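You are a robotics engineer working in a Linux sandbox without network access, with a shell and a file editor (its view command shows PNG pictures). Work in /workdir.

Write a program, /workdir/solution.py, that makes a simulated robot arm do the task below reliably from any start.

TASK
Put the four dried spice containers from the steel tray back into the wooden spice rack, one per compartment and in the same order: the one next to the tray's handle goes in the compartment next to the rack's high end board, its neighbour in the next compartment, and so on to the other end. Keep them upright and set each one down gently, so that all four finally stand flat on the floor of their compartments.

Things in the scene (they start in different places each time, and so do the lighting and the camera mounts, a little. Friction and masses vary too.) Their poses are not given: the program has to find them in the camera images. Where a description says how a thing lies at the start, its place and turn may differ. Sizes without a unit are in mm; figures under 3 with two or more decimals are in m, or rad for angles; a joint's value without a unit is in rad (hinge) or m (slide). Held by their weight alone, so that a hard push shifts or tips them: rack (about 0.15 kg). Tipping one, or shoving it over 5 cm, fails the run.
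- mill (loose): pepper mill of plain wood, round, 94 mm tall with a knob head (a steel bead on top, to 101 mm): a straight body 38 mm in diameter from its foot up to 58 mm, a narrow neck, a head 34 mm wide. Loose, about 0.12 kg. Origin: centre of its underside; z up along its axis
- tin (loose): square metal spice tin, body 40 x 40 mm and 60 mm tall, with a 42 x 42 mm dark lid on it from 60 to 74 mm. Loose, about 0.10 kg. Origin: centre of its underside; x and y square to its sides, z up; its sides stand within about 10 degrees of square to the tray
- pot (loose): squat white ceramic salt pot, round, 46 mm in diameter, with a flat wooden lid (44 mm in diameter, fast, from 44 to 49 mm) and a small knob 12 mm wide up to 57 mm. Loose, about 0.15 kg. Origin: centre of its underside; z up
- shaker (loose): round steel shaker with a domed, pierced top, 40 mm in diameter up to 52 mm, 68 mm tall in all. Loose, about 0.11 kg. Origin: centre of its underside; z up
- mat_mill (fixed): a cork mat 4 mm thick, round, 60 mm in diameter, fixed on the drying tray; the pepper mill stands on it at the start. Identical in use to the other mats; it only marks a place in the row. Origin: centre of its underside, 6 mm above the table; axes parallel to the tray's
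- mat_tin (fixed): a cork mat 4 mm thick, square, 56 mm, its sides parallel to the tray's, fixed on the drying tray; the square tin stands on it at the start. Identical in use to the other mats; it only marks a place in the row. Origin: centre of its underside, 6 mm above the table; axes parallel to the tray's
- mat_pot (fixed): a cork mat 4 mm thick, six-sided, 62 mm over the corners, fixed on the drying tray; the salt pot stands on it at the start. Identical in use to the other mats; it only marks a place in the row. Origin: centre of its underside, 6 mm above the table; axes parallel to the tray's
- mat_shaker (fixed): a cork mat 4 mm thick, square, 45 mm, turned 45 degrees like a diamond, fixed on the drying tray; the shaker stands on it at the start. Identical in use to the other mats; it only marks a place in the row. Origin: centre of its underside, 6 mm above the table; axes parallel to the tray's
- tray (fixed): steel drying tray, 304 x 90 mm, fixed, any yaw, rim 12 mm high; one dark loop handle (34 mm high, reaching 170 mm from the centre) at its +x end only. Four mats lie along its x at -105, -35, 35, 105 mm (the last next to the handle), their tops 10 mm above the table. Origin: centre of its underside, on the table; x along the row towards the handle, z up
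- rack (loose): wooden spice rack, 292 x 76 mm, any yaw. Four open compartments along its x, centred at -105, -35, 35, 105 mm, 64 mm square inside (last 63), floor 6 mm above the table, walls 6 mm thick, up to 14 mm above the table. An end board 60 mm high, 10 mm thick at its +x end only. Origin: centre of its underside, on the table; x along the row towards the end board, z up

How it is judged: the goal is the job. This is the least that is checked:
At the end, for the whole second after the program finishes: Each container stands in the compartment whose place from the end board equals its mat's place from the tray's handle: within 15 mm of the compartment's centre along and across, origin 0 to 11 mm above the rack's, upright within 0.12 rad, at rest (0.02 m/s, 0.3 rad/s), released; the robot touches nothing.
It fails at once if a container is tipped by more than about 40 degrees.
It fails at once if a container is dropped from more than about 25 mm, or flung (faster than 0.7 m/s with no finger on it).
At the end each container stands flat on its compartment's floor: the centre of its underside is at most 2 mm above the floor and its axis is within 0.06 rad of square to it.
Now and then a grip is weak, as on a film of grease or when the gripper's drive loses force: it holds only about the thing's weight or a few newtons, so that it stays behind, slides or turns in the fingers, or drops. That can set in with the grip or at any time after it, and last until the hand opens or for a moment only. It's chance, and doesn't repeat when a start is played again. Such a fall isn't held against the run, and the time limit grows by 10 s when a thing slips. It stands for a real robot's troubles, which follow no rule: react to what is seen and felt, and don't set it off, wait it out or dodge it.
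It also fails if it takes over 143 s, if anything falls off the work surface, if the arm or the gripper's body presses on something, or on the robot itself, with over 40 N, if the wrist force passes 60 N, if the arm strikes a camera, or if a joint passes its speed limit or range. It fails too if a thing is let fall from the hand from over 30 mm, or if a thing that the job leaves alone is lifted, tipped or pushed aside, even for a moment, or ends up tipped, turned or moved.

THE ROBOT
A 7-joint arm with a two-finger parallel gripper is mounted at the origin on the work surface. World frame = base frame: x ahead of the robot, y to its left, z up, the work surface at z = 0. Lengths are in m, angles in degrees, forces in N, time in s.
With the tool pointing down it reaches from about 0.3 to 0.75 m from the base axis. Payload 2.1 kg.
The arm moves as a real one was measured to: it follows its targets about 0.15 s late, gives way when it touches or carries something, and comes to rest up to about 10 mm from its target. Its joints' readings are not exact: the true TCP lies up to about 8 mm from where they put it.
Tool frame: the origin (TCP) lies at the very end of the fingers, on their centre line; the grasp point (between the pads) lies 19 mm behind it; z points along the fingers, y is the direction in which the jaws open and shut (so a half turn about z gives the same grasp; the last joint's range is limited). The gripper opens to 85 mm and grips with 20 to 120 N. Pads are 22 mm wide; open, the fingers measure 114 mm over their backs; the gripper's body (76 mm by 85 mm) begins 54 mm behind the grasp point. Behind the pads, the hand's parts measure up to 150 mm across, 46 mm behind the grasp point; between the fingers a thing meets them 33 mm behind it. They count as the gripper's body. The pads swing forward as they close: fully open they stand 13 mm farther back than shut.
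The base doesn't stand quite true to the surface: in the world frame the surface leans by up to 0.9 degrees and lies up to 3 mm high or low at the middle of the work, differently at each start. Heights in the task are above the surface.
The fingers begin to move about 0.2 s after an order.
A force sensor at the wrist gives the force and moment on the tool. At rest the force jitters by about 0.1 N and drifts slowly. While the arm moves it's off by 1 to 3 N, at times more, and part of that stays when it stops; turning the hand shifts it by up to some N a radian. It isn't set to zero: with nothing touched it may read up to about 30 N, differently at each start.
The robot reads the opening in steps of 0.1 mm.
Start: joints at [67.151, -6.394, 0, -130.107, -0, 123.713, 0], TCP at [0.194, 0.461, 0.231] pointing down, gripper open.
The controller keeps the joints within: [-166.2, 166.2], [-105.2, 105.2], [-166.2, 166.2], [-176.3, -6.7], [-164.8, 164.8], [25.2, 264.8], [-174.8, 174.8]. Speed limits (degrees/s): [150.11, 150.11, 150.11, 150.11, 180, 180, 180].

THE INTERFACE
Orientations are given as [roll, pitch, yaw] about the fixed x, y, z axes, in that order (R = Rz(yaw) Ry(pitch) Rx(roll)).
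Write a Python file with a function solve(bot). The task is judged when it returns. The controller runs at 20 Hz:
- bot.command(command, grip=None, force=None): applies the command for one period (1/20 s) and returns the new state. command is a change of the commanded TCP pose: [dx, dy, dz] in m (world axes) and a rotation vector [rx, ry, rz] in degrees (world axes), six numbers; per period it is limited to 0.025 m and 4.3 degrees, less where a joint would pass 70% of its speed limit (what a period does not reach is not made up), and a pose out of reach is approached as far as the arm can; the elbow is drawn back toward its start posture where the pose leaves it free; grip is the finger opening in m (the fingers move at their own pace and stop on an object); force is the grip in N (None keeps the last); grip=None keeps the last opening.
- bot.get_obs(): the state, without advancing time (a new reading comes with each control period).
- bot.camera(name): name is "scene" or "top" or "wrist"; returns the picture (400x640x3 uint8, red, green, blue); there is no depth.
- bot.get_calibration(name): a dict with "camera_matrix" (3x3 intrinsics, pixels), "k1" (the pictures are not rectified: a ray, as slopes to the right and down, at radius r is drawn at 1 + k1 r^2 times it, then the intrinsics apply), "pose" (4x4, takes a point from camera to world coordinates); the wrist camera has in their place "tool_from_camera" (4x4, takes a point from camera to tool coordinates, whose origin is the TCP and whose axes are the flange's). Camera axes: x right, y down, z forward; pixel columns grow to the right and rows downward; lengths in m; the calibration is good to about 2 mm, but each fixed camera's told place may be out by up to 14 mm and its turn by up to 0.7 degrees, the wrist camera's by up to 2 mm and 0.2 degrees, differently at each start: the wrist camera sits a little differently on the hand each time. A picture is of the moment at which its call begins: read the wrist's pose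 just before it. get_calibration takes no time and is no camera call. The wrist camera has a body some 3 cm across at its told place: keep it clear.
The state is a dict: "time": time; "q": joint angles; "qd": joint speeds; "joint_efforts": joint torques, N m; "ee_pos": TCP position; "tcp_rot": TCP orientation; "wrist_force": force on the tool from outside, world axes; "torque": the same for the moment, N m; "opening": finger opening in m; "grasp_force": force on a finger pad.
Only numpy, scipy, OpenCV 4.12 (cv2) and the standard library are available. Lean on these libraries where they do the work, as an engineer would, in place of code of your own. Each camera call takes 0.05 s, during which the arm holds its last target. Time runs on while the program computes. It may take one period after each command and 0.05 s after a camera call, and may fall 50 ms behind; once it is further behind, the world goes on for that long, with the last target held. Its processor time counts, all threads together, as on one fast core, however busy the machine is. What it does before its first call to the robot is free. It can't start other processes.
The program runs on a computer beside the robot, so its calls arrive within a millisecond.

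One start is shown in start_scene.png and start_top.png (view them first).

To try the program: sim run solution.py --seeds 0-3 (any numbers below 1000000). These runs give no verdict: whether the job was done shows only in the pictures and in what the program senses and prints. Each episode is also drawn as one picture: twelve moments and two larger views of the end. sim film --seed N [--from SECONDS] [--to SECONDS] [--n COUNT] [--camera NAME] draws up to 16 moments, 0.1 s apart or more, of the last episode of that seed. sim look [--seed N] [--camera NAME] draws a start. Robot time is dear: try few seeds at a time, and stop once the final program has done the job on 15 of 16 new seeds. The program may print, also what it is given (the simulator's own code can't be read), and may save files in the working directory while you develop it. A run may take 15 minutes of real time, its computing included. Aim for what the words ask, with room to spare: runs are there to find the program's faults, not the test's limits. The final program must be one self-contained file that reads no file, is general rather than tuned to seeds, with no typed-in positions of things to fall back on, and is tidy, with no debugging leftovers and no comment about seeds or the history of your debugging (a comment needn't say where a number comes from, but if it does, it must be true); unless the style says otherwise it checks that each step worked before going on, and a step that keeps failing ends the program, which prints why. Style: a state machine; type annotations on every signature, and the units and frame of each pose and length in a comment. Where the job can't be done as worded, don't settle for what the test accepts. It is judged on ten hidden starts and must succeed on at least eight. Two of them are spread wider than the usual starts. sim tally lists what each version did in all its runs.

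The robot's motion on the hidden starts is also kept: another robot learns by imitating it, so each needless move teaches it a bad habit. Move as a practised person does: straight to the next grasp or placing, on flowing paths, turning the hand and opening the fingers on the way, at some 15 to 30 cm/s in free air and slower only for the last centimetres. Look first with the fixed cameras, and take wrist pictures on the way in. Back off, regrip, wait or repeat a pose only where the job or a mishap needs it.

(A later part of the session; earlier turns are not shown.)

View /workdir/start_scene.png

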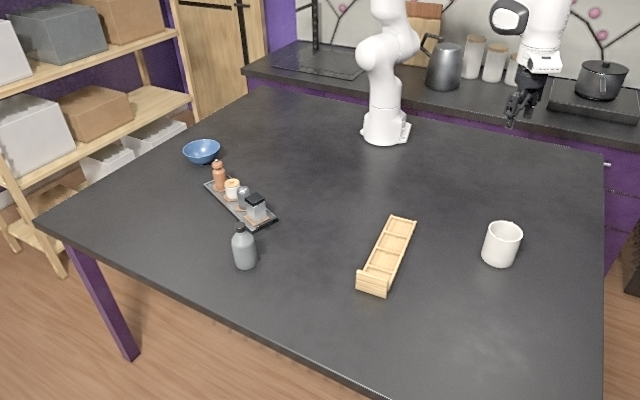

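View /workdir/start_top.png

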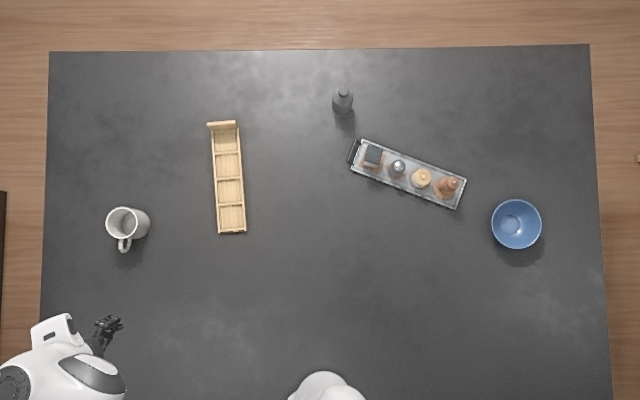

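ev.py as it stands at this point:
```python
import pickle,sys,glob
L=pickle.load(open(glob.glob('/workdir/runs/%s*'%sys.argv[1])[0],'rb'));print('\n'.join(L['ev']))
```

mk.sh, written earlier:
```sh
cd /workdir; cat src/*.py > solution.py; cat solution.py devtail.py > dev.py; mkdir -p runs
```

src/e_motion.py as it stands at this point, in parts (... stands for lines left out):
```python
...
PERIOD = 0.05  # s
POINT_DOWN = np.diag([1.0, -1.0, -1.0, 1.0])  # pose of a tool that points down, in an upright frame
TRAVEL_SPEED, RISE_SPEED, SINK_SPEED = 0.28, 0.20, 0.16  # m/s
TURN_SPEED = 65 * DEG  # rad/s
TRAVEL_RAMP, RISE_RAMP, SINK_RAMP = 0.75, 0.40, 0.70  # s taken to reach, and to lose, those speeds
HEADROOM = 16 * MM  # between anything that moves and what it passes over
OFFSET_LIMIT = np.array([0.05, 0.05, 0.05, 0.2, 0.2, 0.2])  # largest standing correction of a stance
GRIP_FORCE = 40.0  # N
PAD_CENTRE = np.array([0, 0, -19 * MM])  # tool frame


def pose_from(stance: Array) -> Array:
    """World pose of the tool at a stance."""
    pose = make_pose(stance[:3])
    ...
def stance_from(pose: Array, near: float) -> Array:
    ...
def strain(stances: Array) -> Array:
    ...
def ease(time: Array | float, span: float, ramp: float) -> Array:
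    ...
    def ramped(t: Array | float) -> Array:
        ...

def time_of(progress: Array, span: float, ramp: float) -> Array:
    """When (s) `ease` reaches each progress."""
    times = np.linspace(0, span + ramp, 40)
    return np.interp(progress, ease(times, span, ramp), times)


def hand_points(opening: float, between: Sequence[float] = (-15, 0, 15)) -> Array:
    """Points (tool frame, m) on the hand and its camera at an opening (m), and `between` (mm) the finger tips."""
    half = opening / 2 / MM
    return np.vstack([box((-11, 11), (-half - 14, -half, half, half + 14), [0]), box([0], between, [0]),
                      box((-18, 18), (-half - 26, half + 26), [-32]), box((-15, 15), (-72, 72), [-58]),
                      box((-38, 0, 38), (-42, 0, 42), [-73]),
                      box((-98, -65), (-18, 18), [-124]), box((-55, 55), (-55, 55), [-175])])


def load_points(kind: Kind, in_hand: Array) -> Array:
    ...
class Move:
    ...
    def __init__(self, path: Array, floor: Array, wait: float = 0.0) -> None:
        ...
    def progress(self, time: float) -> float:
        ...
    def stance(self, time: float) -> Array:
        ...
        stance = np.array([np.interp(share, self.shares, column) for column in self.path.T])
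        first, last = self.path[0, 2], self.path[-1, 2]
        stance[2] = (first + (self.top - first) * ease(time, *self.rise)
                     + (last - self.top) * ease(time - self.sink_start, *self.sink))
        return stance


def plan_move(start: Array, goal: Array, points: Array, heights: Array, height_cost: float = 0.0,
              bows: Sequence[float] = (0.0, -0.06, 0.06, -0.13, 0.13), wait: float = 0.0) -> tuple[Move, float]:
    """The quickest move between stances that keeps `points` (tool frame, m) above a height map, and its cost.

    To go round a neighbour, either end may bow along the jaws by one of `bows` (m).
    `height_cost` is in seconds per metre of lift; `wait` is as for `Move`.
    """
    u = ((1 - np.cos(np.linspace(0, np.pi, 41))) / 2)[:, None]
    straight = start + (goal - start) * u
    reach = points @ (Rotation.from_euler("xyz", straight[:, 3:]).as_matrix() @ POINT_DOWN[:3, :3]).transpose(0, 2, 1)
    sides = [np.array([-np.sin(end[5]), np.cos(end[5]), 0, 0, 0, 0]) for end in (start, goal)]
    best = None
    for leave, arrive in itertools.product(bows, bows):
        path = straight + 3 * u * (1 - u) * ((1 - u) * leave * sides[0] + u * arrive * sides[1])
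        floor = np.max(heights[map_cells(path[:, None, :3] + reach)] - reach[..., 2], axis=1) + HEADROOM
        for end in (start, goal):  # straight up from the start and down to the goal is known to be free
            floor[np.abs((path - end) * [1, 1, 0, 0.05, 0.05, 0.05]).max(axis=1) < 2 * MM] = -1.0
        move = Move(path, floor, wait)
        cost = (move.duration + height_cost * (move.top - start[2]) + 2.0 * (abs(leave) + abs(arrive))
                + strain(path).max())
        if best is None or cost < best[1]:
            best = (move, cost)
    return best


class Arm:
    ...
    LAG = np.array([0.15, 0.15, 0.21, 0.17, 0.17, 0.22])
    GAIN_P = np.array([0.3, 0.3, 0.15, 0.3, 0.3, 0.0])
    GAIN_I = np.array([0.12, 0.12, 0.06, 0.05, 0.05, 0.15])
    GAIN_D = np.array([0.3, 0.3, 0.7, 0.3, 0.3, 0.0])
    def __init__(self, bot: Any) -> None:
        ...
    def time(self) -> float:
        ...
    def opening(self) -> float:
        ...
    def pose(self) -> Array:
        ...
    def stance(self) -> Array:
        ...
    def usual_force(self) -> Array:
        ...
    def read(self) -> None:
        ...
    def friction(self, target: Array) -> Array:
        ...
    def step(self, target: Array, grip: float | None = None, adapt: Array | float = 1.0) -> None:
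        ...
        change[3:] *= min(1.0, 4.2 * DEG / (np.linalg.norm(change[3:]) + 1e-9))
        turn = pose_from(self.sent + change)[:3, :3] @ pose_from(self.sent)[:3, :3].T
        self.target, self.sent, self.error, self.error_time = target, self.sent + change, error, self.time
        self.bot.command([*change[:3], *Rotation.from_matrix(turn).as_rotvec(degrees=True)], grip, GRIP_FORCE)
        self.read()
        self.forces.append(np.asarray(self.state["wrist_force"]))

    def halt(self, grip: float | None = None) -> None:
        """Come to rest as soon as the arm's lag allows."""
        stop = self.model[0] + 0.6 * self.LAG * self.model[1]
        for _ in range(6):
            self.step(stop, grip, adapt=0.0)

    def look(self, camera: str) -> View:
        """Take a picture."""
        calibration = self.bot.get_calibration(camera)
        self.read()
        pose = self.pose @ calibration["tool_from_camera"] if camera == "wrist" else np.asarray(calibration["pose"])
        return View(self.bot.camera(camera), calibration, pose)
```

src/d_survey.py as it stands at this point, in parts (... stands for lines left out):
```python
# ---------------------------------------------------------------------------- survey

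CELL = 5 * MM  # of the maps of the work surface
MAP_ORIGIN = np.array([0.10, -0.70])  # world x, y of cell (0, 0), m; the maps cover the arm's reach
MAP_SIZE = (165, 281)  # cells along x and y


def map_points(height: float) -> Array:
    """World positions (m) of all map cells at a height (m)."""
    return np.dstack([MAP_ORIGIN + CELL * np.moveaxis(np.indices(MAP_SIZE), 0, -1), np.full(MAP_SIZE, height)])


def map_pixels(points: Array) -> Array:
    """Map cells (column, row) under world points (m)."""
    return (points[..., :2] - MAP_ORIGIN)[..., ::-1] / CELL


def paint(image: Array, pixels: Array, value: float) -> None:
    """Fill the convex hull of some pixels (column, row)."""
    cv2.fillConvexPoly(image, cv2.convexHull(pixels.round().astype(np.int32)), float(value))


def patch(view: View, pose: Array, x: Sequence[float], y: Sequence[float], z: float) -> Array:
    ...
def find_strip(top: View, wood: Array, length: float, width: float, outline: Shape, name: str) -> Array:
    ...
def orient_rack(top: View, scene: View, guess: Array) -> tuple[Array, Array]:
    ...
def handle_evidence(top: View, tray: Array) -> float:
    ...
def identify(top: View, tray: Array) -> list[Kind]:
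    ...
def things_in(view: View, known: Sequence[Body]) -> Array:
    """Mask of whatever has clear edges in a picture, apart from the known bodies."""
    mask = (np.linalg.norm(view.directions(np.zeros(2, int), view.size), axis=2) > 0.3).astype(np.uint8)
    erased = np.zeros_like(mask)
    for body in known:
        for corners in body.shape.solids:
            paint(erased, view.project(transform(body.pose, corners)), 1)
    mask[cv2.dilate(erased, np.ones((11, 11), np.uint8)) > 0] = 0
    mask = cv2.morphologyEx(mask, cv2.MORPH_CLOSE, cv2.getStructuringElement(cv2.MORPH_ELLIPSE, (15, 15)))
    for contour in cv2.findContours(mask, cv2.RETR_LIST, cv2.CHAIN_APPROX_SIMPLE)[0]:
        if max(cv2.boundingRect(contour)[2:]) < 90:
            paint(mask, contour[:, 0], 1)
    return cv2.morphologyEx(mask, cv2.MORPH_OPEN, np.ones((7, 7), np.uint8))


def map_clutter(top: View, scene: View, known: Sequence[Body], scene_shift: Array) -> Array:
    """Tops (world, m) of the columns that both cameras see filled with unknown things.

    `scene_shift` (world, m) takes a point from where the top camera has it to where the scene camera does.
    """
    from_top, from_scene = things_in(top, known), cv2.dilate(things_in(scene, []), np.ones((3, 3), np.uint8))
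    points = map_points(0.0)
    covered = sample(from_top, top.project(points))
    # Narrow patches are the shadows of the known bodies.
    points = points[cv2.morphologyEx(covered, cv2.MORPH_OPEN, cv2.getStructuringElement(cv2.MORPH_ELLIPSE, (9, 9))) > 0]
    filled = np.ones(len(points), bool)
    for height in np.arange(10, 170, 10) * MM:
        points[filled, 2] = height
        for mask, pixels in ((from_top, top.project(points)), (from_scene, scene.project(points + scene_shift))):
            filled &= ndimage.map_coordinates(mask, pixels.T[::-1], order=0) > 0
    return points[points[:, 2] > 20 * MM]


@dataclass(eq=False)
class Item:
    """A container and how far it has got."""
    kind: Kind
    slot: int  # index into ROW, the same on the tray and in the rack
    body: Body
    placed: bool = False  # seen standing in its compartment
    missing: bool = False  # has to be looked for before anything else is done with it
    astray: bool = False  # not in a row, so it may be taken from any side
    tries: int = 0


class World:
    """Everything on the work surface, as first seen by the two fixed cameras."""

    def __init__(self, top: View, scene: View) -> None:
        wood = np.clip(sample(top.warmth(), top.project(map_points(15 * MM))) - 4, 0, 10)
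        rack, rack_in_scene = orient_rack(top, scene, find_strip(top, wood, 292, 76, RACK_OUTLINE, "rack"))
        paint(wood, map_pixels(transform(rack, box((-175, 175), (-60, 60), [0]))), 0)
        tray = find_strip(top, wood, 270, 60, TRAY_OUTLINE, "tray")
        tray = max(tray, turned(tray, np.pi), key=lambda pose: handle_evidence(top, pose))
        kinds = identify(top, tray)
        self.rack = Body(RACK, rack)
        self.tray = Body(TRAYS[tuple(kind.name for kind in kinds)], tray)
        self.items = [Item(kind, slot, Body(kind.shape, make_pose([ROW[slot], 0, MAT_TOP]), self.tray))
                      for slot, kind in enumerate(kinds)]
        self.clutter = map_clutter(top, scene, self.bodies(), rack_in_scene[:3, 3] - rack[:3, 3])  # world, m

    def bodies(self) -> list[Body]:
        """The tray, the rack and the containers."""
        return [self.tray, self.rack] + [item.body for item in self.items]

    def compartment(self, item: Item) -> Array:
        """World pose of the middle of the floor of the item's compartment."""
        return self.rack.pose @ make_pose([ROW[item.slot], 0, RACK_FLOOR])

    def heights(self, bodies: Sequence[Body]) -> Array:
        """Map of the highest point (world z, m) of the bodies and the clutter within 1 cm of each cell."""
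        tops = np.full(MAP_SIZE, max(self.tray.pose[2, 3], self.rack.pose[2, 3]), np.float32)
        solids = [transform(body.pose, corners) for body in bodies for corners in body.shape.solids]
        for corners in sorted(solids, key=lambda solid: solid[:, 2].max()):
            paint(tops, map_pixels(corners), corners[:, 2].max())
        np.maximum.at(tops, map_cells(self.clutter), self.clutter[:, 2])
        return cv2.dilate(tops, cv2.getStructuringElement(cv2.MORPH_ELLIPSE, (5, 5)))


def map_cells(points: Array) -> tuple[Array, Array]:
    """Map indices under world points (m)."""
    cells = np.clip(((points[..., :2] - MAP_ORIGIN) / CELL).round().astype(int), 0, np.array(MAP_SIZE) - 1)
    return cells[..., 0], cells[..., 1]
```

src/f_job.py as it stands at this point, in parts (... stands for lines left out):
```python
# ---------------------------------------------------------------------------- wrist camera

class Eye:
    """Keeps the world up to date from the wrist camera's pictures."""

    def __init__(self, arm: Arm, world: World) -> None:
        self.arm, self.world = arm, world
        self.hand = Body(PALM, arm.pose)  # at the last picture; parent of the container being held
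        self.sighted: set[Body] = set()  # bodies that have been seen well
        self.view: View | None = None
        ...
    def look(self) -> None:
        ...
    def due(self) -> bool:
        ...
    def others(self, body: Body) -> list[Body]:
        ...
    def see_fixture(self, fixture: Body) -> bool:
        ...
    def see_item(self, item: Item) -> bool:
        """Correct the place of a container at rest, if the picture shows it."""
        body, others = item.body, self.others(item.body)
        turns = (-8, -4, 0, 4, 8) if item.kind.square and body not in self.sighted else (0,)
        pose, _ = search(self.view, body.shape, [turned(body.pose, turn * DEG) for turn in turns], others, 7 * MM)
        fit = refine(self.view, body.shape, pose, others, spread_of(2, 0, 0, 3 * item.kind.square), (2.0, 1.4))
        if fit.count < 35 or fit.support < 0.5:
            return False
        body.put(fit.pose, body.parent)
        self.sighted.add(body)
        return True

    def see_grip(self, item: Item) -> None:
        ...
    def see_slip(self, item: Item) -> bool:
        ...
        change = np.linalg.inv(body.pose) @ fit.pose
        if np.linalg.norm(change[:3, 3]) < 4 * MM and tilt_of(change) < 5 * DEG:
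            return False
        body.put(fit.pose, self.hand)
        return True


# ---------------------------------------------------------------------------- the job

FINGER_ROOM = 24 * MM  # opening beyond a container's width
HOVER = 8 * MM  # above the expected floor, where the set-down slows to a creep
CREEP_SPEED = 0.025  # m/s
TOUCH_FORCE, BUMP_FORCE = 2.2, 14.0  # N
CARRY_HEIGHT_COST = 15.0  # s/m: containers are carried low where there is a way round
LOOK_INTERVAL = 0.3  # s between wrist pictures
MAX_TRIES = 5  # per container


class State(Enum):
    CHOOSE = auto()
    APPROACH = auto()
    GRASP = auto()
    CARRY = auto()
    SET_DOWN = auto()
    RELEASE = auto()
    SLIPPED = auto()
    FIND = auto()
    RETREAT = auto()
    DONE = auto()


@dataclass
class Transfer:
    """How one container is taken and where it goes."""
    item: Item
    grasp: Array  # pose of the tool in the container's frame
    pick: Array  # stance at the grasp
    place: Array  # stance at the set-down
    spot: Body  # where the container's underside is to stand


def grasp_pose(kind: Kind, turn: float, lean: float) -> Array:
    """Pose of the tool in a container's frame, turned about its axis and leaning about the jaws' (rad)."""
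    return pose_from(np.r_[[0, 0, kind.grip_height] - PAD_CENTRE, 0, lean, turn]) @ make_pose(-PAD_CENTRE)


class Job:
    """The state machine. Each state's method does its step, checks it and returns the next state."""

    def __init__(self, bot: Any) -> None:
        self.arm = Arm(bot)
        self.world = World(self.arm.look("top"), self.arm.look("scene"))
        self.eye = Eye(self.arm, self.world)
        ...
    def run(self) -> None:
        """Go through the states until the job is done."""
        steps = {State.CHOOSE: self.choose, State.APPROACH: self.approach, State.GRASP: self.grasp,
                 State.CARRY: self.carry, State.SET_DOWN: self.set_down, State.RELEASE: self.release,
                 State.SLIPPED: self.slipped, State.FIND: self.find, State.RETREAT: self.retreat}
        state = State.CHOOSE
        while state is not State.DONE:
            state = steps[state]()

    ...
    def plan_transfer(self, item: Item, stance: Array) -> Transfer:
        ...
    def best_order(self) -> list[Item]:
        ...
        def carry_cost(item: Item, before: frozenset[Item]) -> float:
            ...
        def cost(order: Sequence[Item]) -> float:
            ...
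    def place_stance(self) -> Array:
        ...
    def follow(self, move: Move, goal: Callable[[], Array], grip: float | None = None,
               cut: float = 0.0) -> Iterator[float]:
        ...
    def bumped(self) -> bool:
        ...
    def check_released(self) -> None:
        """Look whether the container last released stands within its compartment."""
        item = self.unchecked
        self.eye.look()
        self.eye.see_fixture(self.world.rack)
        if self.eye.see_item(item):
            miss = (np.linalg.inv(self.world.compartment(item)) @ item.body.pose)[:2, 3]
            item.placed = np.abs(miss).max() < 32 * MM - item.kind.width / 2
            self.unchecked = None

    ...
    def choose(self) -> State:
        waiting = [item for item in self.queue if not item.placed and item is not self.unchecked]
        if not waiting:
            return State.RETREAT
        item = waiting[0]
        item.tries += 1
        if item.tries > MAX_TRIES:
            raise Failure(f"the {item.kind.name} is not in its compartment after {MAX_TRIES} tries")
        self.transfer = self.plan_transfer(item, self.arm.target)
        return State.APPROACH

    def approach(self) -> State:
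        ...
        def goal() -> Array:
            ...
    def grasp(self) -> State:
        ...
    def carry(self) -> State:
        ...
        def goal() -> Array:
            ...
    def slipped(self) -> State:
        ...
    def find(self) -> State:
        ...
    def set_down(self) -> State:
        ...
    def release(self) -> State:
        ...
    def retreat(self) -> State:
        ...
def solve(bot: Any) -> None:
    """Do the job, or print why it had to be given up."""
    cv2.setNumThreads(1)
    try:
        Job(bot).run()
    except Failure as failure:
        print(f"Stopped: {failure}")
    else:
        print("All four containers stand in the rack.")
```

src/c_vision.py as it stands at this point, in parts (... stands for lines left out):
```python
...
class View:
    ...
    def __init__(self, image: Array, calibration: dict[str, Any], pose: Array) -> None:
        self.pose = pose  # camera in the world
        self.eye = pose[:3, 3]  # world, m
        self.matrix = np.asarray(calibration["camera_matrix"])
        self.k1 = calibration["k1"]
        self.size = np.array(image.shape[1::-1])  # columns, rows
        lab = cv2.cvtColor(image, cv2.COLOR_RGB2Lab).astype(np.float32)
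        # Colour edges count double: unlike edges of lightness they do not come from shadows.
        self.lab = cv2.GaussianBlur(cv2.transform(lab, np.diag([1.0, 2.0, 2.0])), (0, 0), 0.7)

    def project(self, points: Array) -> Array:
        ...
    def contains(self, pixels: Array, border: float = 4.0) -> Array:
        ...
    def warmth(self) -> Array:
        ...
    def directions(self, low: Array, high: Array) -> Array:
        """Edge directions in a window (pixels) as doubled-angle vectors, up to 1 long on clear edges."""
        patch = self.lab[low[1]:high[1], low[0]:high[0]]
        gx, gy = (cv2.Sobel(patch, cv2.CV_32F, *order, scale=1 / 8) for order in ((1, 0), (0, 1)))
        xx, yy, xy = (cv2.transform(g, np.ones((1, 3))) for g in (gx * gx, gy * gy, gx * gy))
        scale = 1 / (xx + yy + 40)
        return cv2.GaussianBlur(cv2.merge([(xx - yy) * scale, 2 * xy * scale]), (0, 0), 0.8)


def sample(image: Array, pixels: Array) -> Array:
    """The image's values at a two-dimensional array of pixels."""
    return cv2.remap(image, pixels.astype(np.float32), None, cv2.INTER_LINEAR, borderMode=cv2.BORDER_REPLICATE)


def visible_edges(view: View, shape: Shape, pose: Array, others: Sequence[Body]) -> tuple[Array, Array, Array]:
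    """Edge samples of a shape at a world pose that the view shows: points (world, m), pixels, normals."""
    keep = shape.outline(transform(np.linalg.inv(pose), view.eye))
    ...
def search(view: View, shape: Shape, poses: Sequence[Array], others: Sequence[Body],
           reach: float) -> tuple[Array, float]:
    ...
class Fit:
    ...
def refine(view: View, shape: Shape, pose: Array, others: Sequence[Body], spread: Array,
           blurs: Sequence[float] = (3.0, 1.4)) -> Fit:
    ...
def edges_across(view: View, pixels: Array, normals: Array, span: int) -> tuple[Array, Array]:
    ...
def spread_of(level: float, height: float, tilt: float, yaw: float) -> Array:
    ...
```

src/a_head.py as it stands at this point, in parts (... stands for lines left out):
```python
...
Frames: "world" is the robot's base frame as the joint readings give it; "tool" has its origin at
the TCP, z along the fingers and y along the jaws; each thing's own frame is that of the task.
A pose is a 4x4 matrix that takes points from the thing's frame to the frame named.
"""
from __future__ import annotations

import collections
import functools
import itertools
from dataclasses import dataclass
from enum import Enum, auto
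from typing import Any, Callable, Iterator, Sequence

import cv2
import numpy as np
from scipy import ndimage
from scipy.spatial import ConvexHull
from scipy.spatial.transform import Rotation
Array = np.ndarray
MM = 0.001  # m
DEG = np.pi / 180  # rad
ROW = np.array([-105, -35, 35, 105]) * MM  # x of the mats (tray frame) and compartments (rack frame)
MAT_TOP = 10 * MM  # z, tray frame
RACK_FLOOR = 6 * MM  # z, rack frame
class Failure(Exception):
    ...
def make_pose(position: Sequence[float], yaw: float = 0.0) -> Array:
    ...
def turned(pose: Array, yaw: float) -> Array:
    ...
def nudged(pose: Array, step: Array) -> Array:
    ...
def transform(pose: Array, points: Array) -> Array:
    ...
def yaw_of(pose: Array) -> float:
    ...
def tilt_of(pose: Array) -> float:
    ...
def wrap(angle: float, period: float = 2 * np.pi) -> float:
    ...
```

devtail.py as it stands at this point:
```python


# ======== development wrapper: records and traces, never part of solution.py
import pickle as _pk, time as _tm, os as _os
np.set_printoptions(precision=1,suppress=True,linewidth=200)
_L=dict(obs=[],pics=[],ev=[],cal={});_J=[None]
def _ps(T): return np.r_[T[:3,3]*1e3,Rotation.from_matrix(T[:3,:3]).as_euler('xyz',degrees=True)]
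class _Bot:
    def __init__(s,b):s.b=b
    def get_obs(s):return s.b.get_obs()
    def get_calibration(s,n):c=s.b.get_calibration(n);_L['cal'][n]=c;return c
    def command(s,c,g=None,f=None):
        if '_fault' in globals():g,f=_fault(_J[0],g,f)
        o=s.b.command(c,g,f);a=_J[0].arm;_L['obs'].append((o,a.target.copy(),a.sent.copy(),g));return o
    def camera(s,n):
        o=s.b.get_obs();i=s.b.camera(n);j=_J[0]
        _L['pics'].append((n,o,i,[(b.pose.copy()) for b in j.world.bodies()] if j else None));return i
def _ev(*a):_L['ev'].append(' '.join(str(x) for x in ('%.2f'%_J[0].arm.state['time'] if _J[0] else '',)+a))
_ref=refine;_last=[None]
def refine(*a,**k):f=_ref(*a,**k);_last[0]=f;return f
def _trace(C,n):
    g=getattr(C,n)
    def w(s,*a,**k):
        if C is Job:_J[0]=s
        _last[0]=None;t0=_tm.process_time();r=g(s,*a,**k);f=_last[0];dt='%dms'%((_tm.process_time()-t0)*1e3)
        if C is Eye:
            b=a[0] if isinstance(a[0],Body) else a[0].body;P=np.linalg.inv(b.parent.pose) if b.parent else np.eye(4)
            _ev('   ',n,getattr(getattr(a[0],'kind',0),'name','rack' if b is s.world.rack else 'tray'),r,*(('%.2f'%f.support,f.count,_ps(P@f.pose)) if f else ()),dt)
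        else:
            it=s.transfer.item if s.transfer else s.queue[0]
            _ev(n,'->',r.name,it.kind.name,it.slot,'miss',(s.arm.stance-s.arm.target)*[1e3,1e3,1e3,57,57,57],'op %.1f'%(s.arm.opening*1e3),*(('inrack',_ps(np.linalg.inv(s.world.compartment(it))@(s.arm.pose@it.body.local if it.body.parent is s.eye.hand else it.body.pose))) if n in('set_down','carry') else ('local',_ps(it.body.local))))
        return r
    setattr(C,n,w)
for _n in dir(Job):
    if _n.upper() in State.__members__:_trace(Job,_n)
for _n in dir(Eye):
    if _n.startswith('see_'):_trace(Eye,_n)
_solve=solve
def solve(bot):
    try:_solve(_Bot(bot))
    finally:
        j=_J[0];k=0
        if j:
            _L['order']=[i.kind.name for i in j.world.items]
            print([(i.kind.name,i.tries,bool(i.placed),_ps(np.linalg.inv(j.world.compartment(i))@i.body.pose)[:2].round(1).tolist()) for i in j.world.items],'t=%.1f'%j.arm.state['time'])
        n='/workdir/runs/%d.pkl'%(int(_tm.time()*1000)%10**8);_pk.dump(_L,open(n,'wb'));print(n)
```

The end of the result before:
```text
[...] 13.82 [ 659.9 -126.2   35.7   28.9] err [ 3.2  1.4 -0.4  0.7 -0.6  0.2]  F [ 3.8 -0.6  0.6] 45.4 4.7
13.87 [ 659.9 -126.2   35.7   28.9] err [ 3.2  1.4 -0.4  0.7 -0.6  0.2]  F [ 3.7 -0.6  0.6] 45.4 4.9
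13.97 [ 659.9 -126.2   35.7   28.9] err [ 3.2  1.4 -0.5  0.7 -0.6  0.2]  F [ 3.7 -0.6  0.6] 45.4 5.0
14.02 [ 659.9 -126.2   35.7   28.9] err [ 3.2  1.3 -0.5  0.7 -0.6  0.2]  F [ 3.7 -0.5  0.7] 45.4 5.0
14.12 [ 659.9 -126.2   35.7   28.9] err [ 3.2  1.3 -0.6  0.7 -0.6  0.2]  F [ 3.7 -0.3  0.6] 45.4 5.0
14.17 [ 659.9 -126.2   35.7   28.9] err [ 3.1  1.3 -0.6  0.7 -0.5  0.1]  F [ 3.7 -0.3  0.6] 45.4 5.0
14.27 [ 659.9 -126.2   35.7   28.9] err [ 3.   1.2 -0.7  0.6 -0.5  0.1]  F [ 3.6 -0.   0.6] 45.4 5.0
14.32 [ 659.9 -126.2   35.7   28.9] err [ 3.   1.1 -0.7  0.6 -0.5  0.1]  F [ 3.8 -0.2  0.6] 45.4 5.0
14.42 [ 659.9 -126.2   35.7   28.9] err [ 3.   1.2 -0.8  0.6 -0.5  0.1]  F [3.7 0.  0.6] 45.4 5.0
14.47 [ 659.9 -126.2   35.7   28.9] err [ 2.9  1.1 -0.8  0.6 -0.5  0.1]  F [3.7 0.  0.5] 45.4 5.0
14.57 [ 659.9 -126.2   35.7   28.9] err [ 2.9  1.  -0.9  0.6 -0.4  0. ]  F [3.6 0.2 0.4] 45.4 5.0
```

```bash
cd /workdir; python3 - <<'E'
s=open('/workdir/src/e_motion.py').read()
s=s.replace("def hand_points(opening: float, between: Sequence[float] = (-15, 0, 15)) -> Array:\n    \"\"\"Points (tool frame, m) on the hand and its camera at an opening (m), and `between` (mm) the finger tips.\"\"\"",
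"def hand_points(opening: float) -> Array:\n    \"\"\"Points (tool frame, m) on the hand and its camera, and between the finger tips, at an opening (m).\"\"\"").replace("box([0], between, [0])","box([0], (-15, 0, 15), [0])")
s=s.replace("def ease(",'''def overlap(stance: Array, points: Array, heights: Array) -> float:
    """How deep (m) `points` (tool frame, m) reach into a height map at a stance."""
    placed = transform(pose_from(stance), points)
    return max(0.0, float(np.max(heights[map_cells(placed)] - placed[:, 2])))


def ease(''')
s=s.replace("def halt(self, grip: float | None = None)","def halt(self)").replace("self.step(stop, grip, adapt=0.0)","self.step(stop, adapt=0.0)")
s=s.replace("    def look(self, camera",'''    def open_to(self, opening: float, enough: float) -> None:
        """Open the fingers towards `opening` (m) where the hand is, until they are `enough` (m) apart."""
        rest = np.r_[self.target[:2], self.stance[2] - MM, self.target[3:]]
        for _ in range(30):
            self.step(rest, opening, adapt=0.0)
            if self.opening > enough:
                return
        raise Failure("the fingers do not open")

    def bumped(self) -> bool:
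        """Whether the hand has run into something."""
        return bool(np.linalg.norm(self.forces[-1] - self.usual_force) > BUMP_FORCE)

    def follow(self, move: Move, goal: Callable[[], Array] | None = None, grip: float | None = None,
               cut: float = 0.0) -> Iterator[float]:
        """Make a move, bending it towards `goal()` as that changes, and yield its time (s) each period.

        The fingers go to `grip` (m) once the travel has begun. The last `cut` seconds are left out.
        """
        correction, time = np.zeros((2, 6)), 0.0
        while time < move.duration - cut:
            self.read()
            time += np.clip(self.time - self.error_time, PERIOD, 2 * PERIOD) if time else PERIOD
            if goal:
                correction += 0.5 * (np.array([goal() - move.path[-1], correction[0]]) - correction)
            self.step(move.stance(time) + move.progress(time) * correction[1],
                      grip if time > move.travel_start else None)
            yield time

    def look(self, camera''')
s=s.replace("GRIP_FORCE = 40.0  # N","GRIP_FORCE, BUMP_FORCE = 40.0, 14.0  # N")
s=s.replace("def plan_move(",'''def direct_move(start: Array, goal: Array) -> Move:
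    """A short move between stances with nothing in the way."""
    return Move(np.array([start, goal]), np.full(2, -1.0))


def plan_move(''')
open('/workdir/src/e_motion.py','w').write(s)

s=open('/workdir/src/d_survey.py').read()
s=s.replace('''    def heights(self''','''    def table_height(self, points: Array) -> Array:
        """World z (m) of the work surface under world points (m), going by the nearer of tray and rack."""
        origins = np.array([self.tray.pose[:3, 3], self.rack.pose[:3, 3]])
        weights = 1 / (np.sum((points[..., None, :2] - origins[:, :2]) ** 2, axis=-1) + 1e-4)
        return weights @ origins[:, 2] / weights.sum(axis=-1)

    def support(self, point: Array) -> tuple[Body, float]:
        """The tray or rack nearest to a world point (m), and the world z (m) of a thing standing there."""
        beside = {body: np.abs(transform(np.linalg.inv(body.pose), point)[:2]) - (0.145, 0.04)
                  for body in (self.tray, self.rack)}
        body = min(beside, key=lambda fixture: beside[fixture].max())
        level = MAT_TOP if body is self.tray else RACK_FLOOR
        return body, float(self.table_height(point)) + (level if beside[body].max() < 0 else 0.0)

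    def in_place(self, item: Item) -> bool:
        """Whether a container is believed to stand upright, clear of the walls, in its compartment."""
        pose = np.linalg.inv(self.compartment(item)) @ item.body.pose
        return bool(np.abs(pose[:2, 3]).max() < 33 * MM - item.kind.width / 2 and tilt_of(pose) < 3 * DEG)

    def heights(self''')
s=s.replace("np.full(MAP_SIZE, max(self.tray.pose[2, 3], self.rack.pose[2, 3]), np.float32)","cv2.resize(self.table_height(MAP_POINTS[::20, ::20]).astype(np.float32), MAP_SIZE[::-1])")
s=s.replace('''

def map_points(height: float) -> Array:
    """World positions (m) of all map cells at a height (m)."""
    return np.dstack([MAP_ORIGIN + CELL * np.moveaxis(np.indices(MAP_SIZE), 0, -1), np.full(MAP_SIZE, height)])
''','''MAP_POINTS = np.dstack([MAP_ORIGIN + CELL * np.moveaxis(np.indices(MAP_SIZE), 0, -1), np.zeros(MAP_SIZE)])  # world, m
''')
s=s.replace("map_points(15 * MM)","MAP_POINTS + [0, 0, 15 * MM]")
s=s.replace('''    points = map_points(0.0)
    covered = sample(from_top, top.project(points))
''','''    covered = sample(from_top, top.project(MAP_POINTS))
''').replace("points = points[cv2.morphologyEx(covered, cv2.MORPH_OPEN, cv2.getStructuringElement(cv2.MORPH_ELLIPSE, (9, 9))) > 0]","points = MAP_POINTS[cv2.morphologyEx(covered, cv2.MORPH_OPEN, disc(9)) > 0]")
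s=s.replace("cv2.getStructuringElement(cv2.MORPH_ELLIPSE, (15, 15))","disc(15)").replace("cv2.getStructuringElement(cv2.MORPH_ELLIPSE, (5, 5))","disc(5)")
a=s.index("def map_cells");mc=s[a:];s=s[:a]
s=s.replace("def paint(",mc+'''def disc(size: int) -> Array:
    """A round kernel, `size` pixels across."""
    return cv2.getStructuringElement(cv2.MORPH_ELLIPSE, (size, size))


def paint(''')
s=s.replace('''    def bodies(self) -> list[Body]:
        """The tray, the rack and the containers."""
        return [self.tray, self.rack] + [item.body for item in self.items]''','''    def bodies(self, without: Item | None = None) -> list[Body]:
        """The tray, the rack and the containers."""
        return [self.tray, self.rack] + [item.body for item in self.items if item is not without]''')
s=s.replace("    tries: int = 0\n",'''    tries: int = 0

    @property
    def fallen(self) -> bool:
        """Whether it lies on its side."""
        return tilt_of(self.body.pose) > 45 * DEG
''')
open('/workdir/src/d_survey.py','w').write(s)

s=open('/workdir/src/f_job.py').read()
eye=s[:s.index('# ---------------------------------------------------------------------------- the job')].rstrip()+'\n'
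eye=eye.replace("\nclass Eye:","\nLOOK_INTERVAL = 0.3  # s between wrist pictures\n\n\nclass Eye:")
eye=eye.replace('''        fit = refine(self.view, body.shape, pose, others, spread_of(2, 0, 0, 3 * item.kind.square), (2.0, 1.4))
''','''        spread = spread_of(2, 1 * item.astray, 0, 3 * (item.kind.square or item.fallen))
        fit = refine(self.view, body.shape, pose, others, spread, (2.0, 1.4))
''').replace("if item.kind.square and body not in self.sighted","if item.kind.square and not item.astray and body not in self.sighted")
eye+='''
    def find(self, item: Item, reach: float) -> bool:
        """Search the picture for a container, standing or lying, within `reach` (m) of where it last was."""
        kind, others = item.kind, self.others(item.body)
        on_side = nudged(np.eye(4), np.array([-kind.height / 2, 0, kind.width / 2, 0, np.pi / 2, 0]))
        standing = [make_pose([0, 0, 0], yaw * DEG) for yaw in range(0, 90 if kind.square else 1, 10)]
        lying = [make_pose([0, 0, 0], yaw * DEG) @ on_side for yaw in range(0, 360, 12)]
        steps = np.arange(-reach, reach + MM, 0.06)
        tiles = [item.body.pose[:3, 3] + [x, y, 0] for x in steps for y in steps if np.hypot(x, y) < 1.2 * reach]
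        view = self.view.without(self.world.bodies(without=item), others)
        best = (0.0, item.body.pose)
        for poses in (standing, lying):
            for tile in tiles:
                origin = make_pose([*tile[:2], self.world.support(tile)[1]])
                pose, score = search(view, kind.shape, [origin @ pose for pose in poses], others, 35 * MM)
                if score > 0.15:
                    pose[2, 3] += self.world.support(pose[:3, 3])[1] - origin[2, 3]
                    fit = refine(self.view, kind.shape, pose, others, spread_of(3, 2, 2.5, 4))
                    score = search(view, kind.shape, [fit.pose], others, 0)[1] + fit.support
                    if fit.count >= 35 and score > best[0]:
                        best = (score, fit.pose)
            if best[0] > 1.25:
                break
        score, pose = best
        self.found = score
        if score < 0.85:
            return False
        fixture, level = self.world.support(pose[:3, 3])
        if tilt_of(pose) < 6 * DEG:
            pose = make_pose([*pose[:2, 3], level], yaw_of(pose))
        elif tilt_of(pose) > 45 * DEG:  # roll it about its axis until its y is level
            pose = turned(pose, wrap(np.arctan2(pose[2, 1], pose[2, 0]), np.pi))
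        item.body.put(pose, fixture)
        return self.see_item(item)


'''
open('/workdir/src/f_eye.py','w').write(eye)
s=open('/workdir/src/c_vision.py').read()
s=s.replace("        lab = cv2.cvtColor","        self.heeded = np.ones(image.shape[:2], np.float32)  # 0 where `directions` ignores edges\n        lab = cv2.cvtColor")
s=s.replace("scale = 1 / (xx + yy + 40)","scale = self.heeded[low[1]:high[1], low[0]:high[0]] / (xx + yy + 40)")
s=s.replace('''

def sample(''','''
    def without(self, bodies: Sequence[Body], others: Sequence[Body]) -> View:
        """The same view with the edges of `bodies` ignored. `others` may hide those edges."""
        view = copy.copy(self)
        view.heeded = self.heeded.copy()
        for body in bodies:
            _, pixels, normals = visible_edges(self, body.shape, body.pose, others)
            along = 4 * normals[:, ::-1] * [-1, 1]
            cv2.polylines(view.heeded, np.stack([pixels - along, pixels + along], 1).round().astype(np.int32), False, 0, 4)
        return view


def sample(''')
open('/workdir/src/c_vision.py','w').write(s)
s=open('/workdir/src/a_head.py').read()
s=s.replace("import functools","import copy\nimport functools")
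open('/workdir/src/a_head.py','w').write(s)
E
rm src/f_job.py; cat > src/g_job.py <<'E'
# ---------------------------------------------------------------------------- choosing grasps and places

FINGER_ROOM = 24 * MM  # opening beyond a container's width
CARRY_HEIGHT_COST = 15.0  # s/m: containers are carried low where there is a way round
OVERLAP_COST = 300.0  # s/m


@dataclass
class Transfer:
    """How one container is taken and where it goes."""
    item: Item
    grasp: Array  # pose of the tool in the container's frame
    pick: Array  # stance at the grasp
    place: Array  # stance at the set-down
    spot: Body  # the container as it is to stand, on the tray, the rack or the table beside them
    final: bool  # whether that is in its compartment


def grasp_pose(height: float, turn: float, lean: float, depth: float = 19 * MM) -> Array:
    """Pose of the tool in a container's frame, with the TCP `depth` (m) past the axis' point at `height` (m).

    The tool is turned about the container's axis by `turn`, and leans about the jaws' by `lean` (rad).
    """
    return pose_from(np.array([0, 0, height, 0, lean, turn])) @ make_pose([0, 0, depth])


def standing_at(item: Item, pose: Array, parent: Body) -> Body:
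    """The container as it would stand at a world pose."""
    return Body(item.kind.shape, np.linalg.inv(parent.pose) @ pose, parent)


def table_spot(world: World, item: Item, heights: Array, room: float) -> tuple[Array, Body]:
    """The nearest point (world, m) with `room` (m) of bare table round it, and the tray or rack beside it."""
    bare = heights < world.table_height(MAP_POINTS) + 6 * MM
    radius = np.linalg.norm(MAP_POINTS, axis=2)
    points = MAP_POINTS[(ndimage.distance_transform_edt(bare) * CELL > room) & (radius > 0.36) & (radius < 0.74)]
    if not len(points):
        raise Failure(f"there is no room to stand the {item.kind.name} on the table")
    point = points[np.argmin(np.linalg.norm(points - item.body.pose[:3, 3], axis=1))]
    fixture, level = world.support(point)
    return np.r_[point[:2], level], fixture


def plan_transfer(world: World, item: Item, stance: Array) -> Transfer:
    """The grasp that takes least turning and strain, starting from a stance.

    A standing container goes to its compartment with the jaws across the row. A fallen one is
    taken with a slanting hand, so that it can be stood on the table by slanting the other way.
    """
    kind, ways = item.kind, []
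    heights = world.heights(world.bodies(without=item)) if item.astray else None
    if item.fallen:
        point, fixture = table_spot(world, item, heights, 70 * MM)
        for turn, lean, yaw in itertools.product((0, 180), (-60, -45, -30, 30, 45, 60), range(0, 360, 30)):
            grasp = grasp_pose(0.47 * kind.height, turn * DEG, lean * DEG, 11 * MM)
            if (item.body.pose @ grasp)[2, 2] < 0:
                ways.append((grasp, standing_at(item, make_pose(point, yaw * DEG), fixture), 8 * abs(abs(lean) - 45) * DEG))
    else:
        turns = range(0, 360, 180 if not item.astray else 90 if kind.square else 20)
        for turn, flip, lean in itertools.product(turns, (0, 180), (0, -4, 4, -8, 8)):
            grasp = grasp_pose(kind.grip_height + 19 * MM, turn * DEG, lean * DEG)
            spot = standing_at(item, turned(world.compartment(item), (flip - turn) * DEG), world.rack)
            ways.append((grasp, spot, 8 * abs(lean) * DEG))
    options, hand = [], hand_points(kind.width + FINGER_ROOM)
    for grasp, spot, cost in ways:
        pick = stance_from(item.body.pose @ grasp, stance[5])
        place = stance_from(spot.pose @ grasp, pick[5])
        cost += 3 * abs(place[5] - pick[5]) / TURN_SPEED
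        if item.astray:
            cost += OVERLAP_COST * (overlap(pick, hand, heights) + item.fallen * overlap(place, hand, heights))
        for winding in np.outer([0, -1, 1], [0, 0, 0, 0, 0, 2 * np.pi]):
            options.append((cost + abs(pick[5] + winding[5] - stance[5]) / TURN_SPEED
                            + 4 * strain(np.array([pick, place]) + winding).sum(),
                            Transfer(item, grasp, pick + winding, place + winding, spot, not item.fallen)))
    return min(options, key=lambda option: option[0])[1]


def plan_refuge(world: World, transfer: Transfer, stance: Array) -> Transfer:
    """The nearest flat place for a container that is held badly at a stance: a mat, its compartment or the table."""
    item = transfer.item
    here, heights = item.body.pose, world.heights(world.bodies(without=item))
    point, fixture = table_spot(world, item, heights, item.kind.width / 2)
    spots = [(standing_at(item, make_pose(point, yaw_of(here)), fixture), False)]
    for fixture, x, level, final in ([(world.tray, x, MAT_TOP, False) for x in ROW]
                                     + [(world.rack, ROW[item.slot], RACK_FLOOR, True)]):
        local = np.linalg.inv(fixture.pose) @ here
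        shift = np.clip(local[:2, 3] - [x, 0], -1, 1) * (np.abs(local[:2, 3] - [x, 0]).max() < (4 if final else 10) * MM)
        askew = wrap(stance[5] - yaw_of(fixture.pose), np.pi)
        straighten = askew if final or abs(askew) > 15 * DEG else 0.0
        pose = make_pose([x + shift[0], shift[1], level], yaw_of(local) - straighten)
        if not any(np.linalg.norm((fixture.pose @ pose - other.body.pose)[:2, 3]) < 45 * MM
                   for other in world.items if other is not item):
            spots.append((Body(item.kind.shape, pose, fixture), final))
    options = []
    for spot, final in spots:
        place = stance_from(spot.pose @ np.linalg.inv(item.body.local), stance[5])
        cost = (np.linalg.norm(place[:2] - stance[:2]) / TRAVEL_SPEED + abs(place[5] - stance[5]) / TURN_SPEED
                + 0.1 * OVERLAP_COST * overlap(place, hand_points(item.kind.width), heights) + strain(place) - 0.2 * final)
        options.append((cost, dataclasses.replace(transfer, place=place, spot=spot, final=final)))
    return min(options, key=lambda option: option[0])[1]


def best_order(world: World, stance: Array) -> list[Item]:
    """The order, starting from a stance, in which least has to be lifted over other containers."""
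    items = world.items
    plans = {item: plan_transfer(world, item, stance) for item in items}
    fixed = world.heights([world.tray, world.rack])
    standing = {(item, moved): world.heights([plans[item].spot if moved else item.body])
                for item in items for moved in (False, True)}

    @functools.cache
    def carry_cost(item: Item, before: frozenset[Item]) -> float:
        heights = np.max([fixed] + [standing[other, other in before] for other in items if other is not item], 0)
        plan = plans[item]
        points = np.vstack([hand_points(item.kind.width), load_points(item.kind, np.linalg.inv(plan.grasp))])
        return plan_move(plan.pick, plan.place, points, heights, CARRY_HEIGHT_COST, (0.0, -0.1, 0.1))[1]

    def cost(order: Sequence[Item]) -> float:
        starts = [stance] + [plans[item].place for item in order]
        return sum(carry_cost(item, frozenset(order[:i]))
                   + np.linalg.norm(plans[item].pick[:2] - starts[i][:2]) / TRAVEL_SPEED
                   for i, item in enumerate(order))

    return list(min(itertools.permutations(items), key=cost))


# ---------------------------------------------------------------------------- the state machine

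HOVER = 8 * MM  # above the expected floor, where the set-down slows to a creep
CREEP_SPEED = 0.025  # m/s
TOUCH_FORCE = 2.2  # N
MAX_TRIES = 7  # per container


class State(Enum):
    CHOOSE = auto()  # pick the next container and plan its transfer
    APPROACH = auto()  # bring the open fingers round it
    GRASP = auto()
    CARRY = auto()  # to just above its spot
    SET_DOWN = auto()  # lower it until it is felt to stand
    RELEASE = auto()
    SLIPPED = auto()  # the grip has given way: stop and take stock
    FIND = auto()  # a container is not where it was thought to be
    RETREAT = auto()  # draw back from the last one
    DONE = auto()


class Job:
    """Each state's method does its step, checks it and returns the next state."""

    def __init__(self, bot: Any) -> None:
        self.arm = Arm(bot)
        self.world = World(self.arm.look("top"), self.arm.look("scene"))
        self.eye = Eye(self.arm, self.world)
        self.queue = best_order(self.world, self.arm.target)
        self.transfer: Transfer | None = None
        self.unchecked: Item | None = None  # released, but not yet seen standing in its compartment
        self.held_width = 0.0  # opening at the grasp, m
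        self.firm = True  # whether the present grip is trusted

    def run(self) -> None:
        """Go through the states until the job is done."""
        steps = {State.CHOOSE: self.choose, State.APPROACH: self.approach, State.GRASP: self.grasp,
                 State.CARRY: self.carry, State.SET_DOWN: self.set_down, State.RELEASE: self.release,
                 State.SLIPPED: self.slipped, State.FIND: self.find, State.RETREAT: self.retreat}
        state = State.CHOOSE
        while state is not State.DONE:
            state = steps[state]()

    def count_try(self, item: Item) -> None:
        """Give up on a container that has been tried too often."""
        item.tries += 1
        if item.tries > MAX_TRIES:
            raise Failure(f"the {item.kind.name} is not in its compartment after {MAX_TRIES} tries")

    def place_stance(self) -> Array:
        """The stance that stands the held container on its spot."""
        transfer = self.transfer
        return stance_from(transfer.spot.pose @ np.linalg.inv(transfer.item.body.local), transfer.place[5])

    def grip_changed(self) -> bool:
        """Whether the fingers have lost their force or closed further."""
        return self.arm.state["grasp_force"] < 0.5 * GRIP_FORCE or self.arm.opening < self.held_width - 2.5 * MM

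    def check_released(self, last_chance: bool) -> None:
        """Look whether the container last released stands within its compartment."""
        item = self.unchecked
        self.eye.look()
        self.eye.see_fixture(self.world.rack)
        item.placed = self.eye.see_item(item) and self.world.in_place(item)
        if item.placed or last_chance:
            item.missing, self.unchecked = not item.placed, None

    def look_over(self, point: Array, height: float) -> None:
        """Rise until the TCP is `height` (m) above the table and take a picture centred on a world point (m)."""
        arm, yaw = self.arm, self.arm.target[5]
        centre = point[:2] + 0.04 * np.array([np.cos(yaw), np.sin(yaw)])
        centre *= np.clip(np.linalg.norm(centre), 0.36, 0.72) / np.linalg.norm(centre)
        bearing = np.arctan2(centre[1], centre[0])
        goal = np.r_[centre, self.world.table_height(point) + height, 0, 0,
                     np.clip(yaw, bearing - 140 * DEG, bearing + 140 * DEG)]
        move, _ = plan_move(arm.target, goal, np.zeros((1, 3)), np.full(MAP_SIZE, goal[2] - 0.03), bows=[0.0])
        for _ in arm.follow(move, cut=-0.15):
            if arm.bumped():
                raise Failure("the hand ran into something while drawing back")
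        self.eye.look()

    def choose(self) -> State:
        waiting = [item for item in self.queue if not item.placed and item is not self.unchecked]
        if any(item.missing for item in waiting):
            return State.FIND
        if not waiting:
            return State.RETREAT
        item = max(waiting, key=lambda candidate: candidate.astray)  # strays first: they may be in the way
        self.count_try(item)
        self.transfer = plan_transfer(self.world, item, self.arm.target)
        return State.APPROACH

    def approach(self) -> State:
        arm, eye, transfer = self.arm, self.eye, self.transfer
        item, fixture, opening = transfer.item, transfer.item.body.parent, transfer.item.kind.width + FINGER_ROOM

        def goal() -> Array:
            return stance_from(item.body.pose @ transfer.grasp, transfer.pick[5])

        def see() -> bool:
            eye.look()
            return (eye.see_fixture(fixture) or fixture in eye.sighted or item.astray) and eye.see_item(item)

        gap = goal() - arm.target
        astride = np.linalg.norm(gap[:2]) < 12 * MM and np.abs(gap[3:]).max() < 15 * DEG
        seen = astride and see()
        if astride:
            move = direct_move(arm.target, goal())
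        else:
            move, _ = plan_move(arm.target, goal(), hand_points(opening), self.world.heights(self.world.bodies()))
        for time in arm.follow(move, goal, opening, cut=0.1):
            if eye.due() and self.unchecked and time > 0.3:
                self.check_released(last_chance=move.progress(time + LOOK_INTERVAL) > 0.2)
            elif eye.due() and np.linalg.norm(arm.stance[:2] - transfer.pick[:2]) < 0.2 and time < move.duration - 0.3:
                seen |= see()
            low = move.progress(time) > 0.95 and arm.target[2] < item.body.pose[2, 3] + item.kind.height
            if arm.bumped() or (low and not seen and fixture not in eye.sighted):
                arm.halt()
                break
        else:
            if seen or see():
                return State.GRASP
        item.missing = True
        return State.CHOOSE

    def grasp(self) -> State:
        arm, eye, item = self.arm, self.eye, self.transfer.item
        for _ in range(16):
            arm.step(arm.target, 0.0, adapt=float(arm.opening > item.kind.width + 12 * MM))
            if arm.state["grasp_force"] > 0.75 * GRIP_FORCE:
                break
        if abs(arm.opening - item.kind.width) > 6 * MM:
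            item.missing = True
            return State.CHOOSE
        self.held_width = arm.opening
        if self.grip_changed():
            arm.open_to(item.kind.width + FINGER_ROOM, item.kind.width + 10 * MM)
            return State.CHOOSE
        eye.look()
        # The jaws square and centre the container; where it sits along the pads is as it was seen.
        planned, found = np.linalg.inv(self.transfer.grasp), np.linalg.inv(eye.hand.pose) @ item.body.pose
        gripped = transform(self.transfer.grasp, PAD_CENTRE)
        planned[:3, 3] += (transform(found, gripped) - PAD_CENTRE) * [1, 0, 1]
        item.body.put(eye.hand.pose @ planned, eye.hand)
        eye.see_grip(item)
        self.firm = True
        return State.CARRY

    def carry(self) -> State:
        arm, eye, world, transfer = self.arm, self.eye, self.world, self.transfer
        item, fixture = transfer.item, transfer.spot.parent

        def goal() -> Array:
            return self.place_stance() + [0, 0, HOVER, 0, 0, 0]

        points = np.vstack([hand_points(item.kind.width), load_points(item.kind, item.body.local)])
        # The first picture has to show that the container came up before the hand goes sideways.
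        move, _ = plan_move(arm.target, goal(), points, world.heights(world.bodies(without=item)),
                            CARRY_HEIGHT_COST, wait=0.3 * self.firm)
        seen = fixture in eye.sighted or not transfer.final
        for time in arm.follow(move, goal, cut=0.2):
            if arm.bumped() or arm.opening < self.held_width - 10 * MM or (self.firm and self.grip_changed()):
                return State.SLIPPED
            if eye.due() and time > 0.37:
                eye.look()
                if eye.see_slip(item) and self.firm:
                    self.firm = False
                    return State.SLIPPED
                if np.linalg.norm(arm.stance[:2] - move.path[-1, :2]) < 0.2:
                    seen |= eye.see_fixture(fixture)
            if not seen and move.progress(time) > 0.99:
                self.look_over(transfer.spot.pose[:3, 3], 0.18)
                if not eye.see_fixture(fixture):
                    raise Failure("the wrist camera cannot find the rack")
                eye.sighted.add(fixture)
                return State.CARRY
        return State.SET_DOWN

    def set_down(self) -> State:
        arm, item = self.arm, self.transfer.item
        goal, unloaded = self.place_stance(), arm.usual_force[2]
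        while arm.stance[2] > goal[2] - 5 * MM and arm.target[2] > goal[2] - 20 * MM:
            speed = CREEP_SPEED + np.clip(4 * (arm.target[2] - goal[2] - 12 * MM), 0, 0.08)
            target, before = arm.target + 0.3 * (goal - arm.target), arm.stance[2]
            target[2] = arm.target[2] - speed * PERIOD
            arm.step(target, adapt=np.array([1, 1, 0, 1, 1, 1]))
            if arm.opening < 5 * MM:
                return State.SLIPPED
            stalled = before - arm.stance[2] < 0.4 * CREEP_SPEED * PERIOD
            if stalled and min(arm.forces[-1][2], arm.forces[-2][2]) > unloaded + TOUCH_FORCE:
                break
        if arm.stance[2] > goal[2] + 5 * MM and self.firm:  # it has slid down in the fingers, or stands on a wall
            self.eye.look()
            self.eye.see_fixture(self.transfer.spot.parent)
            self.eye.see_slip(item)
            if np.abs((self.place_stance() - arm.stance)[:2]).max() > 6 * MM:
                self.count_try(item)
                return State.CARRY
        return State.RELEASE

    def release(self) -> State:
        arm, transfer = self.arm, self.transfer
        item, spot = transfer.item, transfer.spot
        held = np.linalg.inv(spot.pose) @ arm.pose @ item.body.local
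        item.body.put(spot.pose @ make_pose([*held[:2, 3], 0], yaw_of(held)), spot.parent)
        arm.open_to(item.kind.width + FINGER_ROOM, item.kind.width + (4 if transfer.final else 14) * MM)
        item.astray = not transfer.final
        self.unchecked = item if transfer.final else None
        return State.CHOOSE

    def slipped(self) -> State:
        arm, eye, item = self.arm, self.eye, self.transfer.item
        self.count_try(item)
        last_held = arm.pose @ item.body.local
        arm.halt()
        if arm.opening < min(self.held_width - 10 * MM, item.kind.width - 8 * MM) and not arm.state["grasp_force"] > 0.5 * GRIP_FORCE \
                or arm.opening < 5 * MM:
            item.body.put(make_pose(last_held[:3, 3]), self.world.support(last_held[:3, 3])[0])
            item.missing = True
            return State.CHOOSE
        eye.look()
        self.firm = not eye.see_slip(item) and self.firm and not self.grip_changed()
        self.held_width = arm.opening
        if self.firm:
            return State.CARRY
        self.transfer = plan_refuge(self.world, self.transfer, arm.target)
        gap = self.transfer.place - arm.target
        return State.SET_DOWN if np.linalg.norm(gap[:2]) < 8 * MM and abs(gap[5]) < 10 * DEG else State.CARRY

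    def find(self) -> State:
        arm, eye, world = self.arm, self.eye, self.world
        item = next(item for item in self.queue if item.missing)
        self.count_try(item)
        arm.open_to(item.kind.width + FINGER_ROOM, item.kind.width + 14 * MM)
        for height, reach in ((0.16, 0.12), (0.28, 0.30)):
            self.look_over(item.body.pose[:3, 3], height)
            for fixture in (world.tray, world.rack):
                eye.see_fixture(fixture)
            if eye.find(item, reach):
                break
        else:
            raise Failure(f"the {item.kind.name} is nowhere to be seen")
        item.placed = world.in_place(item)
        item.missing, item.astray = False, not item.placed
        for other in world.items:  # it may have knocked its neighbours
            if other is not item and np.linalg.norm((other.body.pose - item.body.pose)[:2, 3]) < 0.1 and other.placed:
                other.placed = eye.see_item(other) and world.in_place(other)
                other.missing = not other.placed
        return State.CHOOSE

    def retreat(self) -> State:
        arm, item = self.arm, self.unchecked
        if item is None:
            return State.DONE
        clear = arm.target.copy()
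        clear[2] = item.body.pose[2, 3] + item.kind.height + 40 * MM
        for _ in arm.follow(direct_move(arm.target, clear), cut=0.15):
            pass
        self.check_released(last_chance=True)
        return State.CHOOSE


def solve(bot: Any) -> None:
    """Do the job, or print why it had to be given up."""
    cv2.setNumThreads(1)
    try:
        Job(bot).run()
    except Failure as failure:
        print(f"Stopped: {failure}.")
    else:
        print("All four containers stand in the rack.")
E
sed -i 's/^import functools/import dataclasses\nimport functools/' src/a_head.py
sed -i "s/if _n.startswith('see_'):/if _n.startswith('see_') or _n=='find':/; s/else ()),dt)/else ()),dt,'%.2f'%s.found if n=='find' else '')/" devtail.py
cat > rep.sh <<'E'
# usage: rep.sh program seeds
cd /workdir; sim run $1 --seeds $2 > last.txt; grep -v drawn last.txt | grep -v printed: | cut -c1-230
for f in $(grep -o 'runs/[0-9]*' last.txt | cut -d/ -f2); do python3 ev.py $f | grep -E -- "-> (SLIPPED|FIND)|approach -> CHOOSE|grasp -> CHOOSE" | sed "s/^/$f: /" | cut -c1-150; done
E
sh mk.sh; sh rep.sh dev.py 1-4
```

```text
seed 1: ran (31.88 s, 0.43 s of it while the program computed)
  peaks (forces smoothed over 0.04 s; joint_speed as a share of its limit): {'wrist_N': 9.55, 'joint_speed': 0.43}
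    All four containers stand in the rack.
    [('tin', 1, True, [1.9, 1.2]), ('mill', 1, True, [4.3, 0.7]), ('shaker', 1, True, [2.4, 0.3]), ('pot', 1, True, [2.8, -0.1])] t=30.5
    /workdir/runs/21554876.pkl
seed 2: ran (36.43 s, 0.47 s of it while the program computed)
  peaks (forces smoothed over 0.04 s; joint_speed as a share of its limit): {'wrist_N': 6.78, 'joint_speed': 0.42}
    All four containers stand in the rack.
    [('pot', 1, True, [-2.2, -2.0]), ('mill', 4, True, [-0.7, 0.8]), ('shaker', 1, True, [0.6, -1.3]), ('tin', 1, True, [-0.9, 1.7])] t=35.0
    /workdir/runs/21592667.pkl
seed 3: ran (38.7 s, 0.55 s of it while the program computed)
  peaks (forces smoothed over 0.04 s; joint_speed as a share of its limit): {'wrist_N': 8.74, 'joint_speed': 0.36}
    All four containers stand in the rack.
    [('mill', 1, True, [-0.4, -0.2]), ('shaker', 1, True, [-2.2, 1.5]), ('tin', 3, True, [0.6, 1.5]), ('pot', 1, True, [-4.0, 0.7])] t=37.3
    /workdir/runs/21569483.pkl
seed 4: ran (36.73 s, 0.47 s of it while the program computed)
  peaks (forces smoothed over 0.04 s; joint_speed as a share of its limit): {'wrist_N': 8.49, 'joint_speed': 0.36}
    All four containers stand in the rack.
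    [('shaker', 3, True, [0.6, 0.9]), ('pot', 1, True, [-1.1, 0.0]), ('tin', 1, True, [-1.3, 1.4]), ('mill', 1, True, [1.8, -0.8])] t=35.4
    /workdir/runs/21577647.pkl
4 run
21592667: 13.10 carry -> SLIPPED mill 1 miss [-11.5  36.8   2.7  -0.9   0.2   2. ] op 36.6 inrack [  -9.4 -102.8   29.8    0.8   -0.2    4.3]
21592667: 13.85 carry -> SLIPPED mill 1 miss [ 3.1 -4.2 -2.7 -0.1  0.1  0.7] op 34.8 inrack [-11.  -68.7  20.5  -0.   -0.    3.6]
21569483: 29.32 carry -> SLIPPED tin 2 miss [ 1.8  1.3 -4.3  0.5 -0.4 -0.4] op 41.9 inrack [239.4 373.2   8.8  -0.4   0.3 161.2]
21577647: 26.20 carry -> SLIPPED shaker 0 miss [ 1.6  0.5 -4.7  0.1  0.5 -0. ] op 39.4 inrack [-314.4 -107.9    6.     0.    -0.2  -34. ]
```

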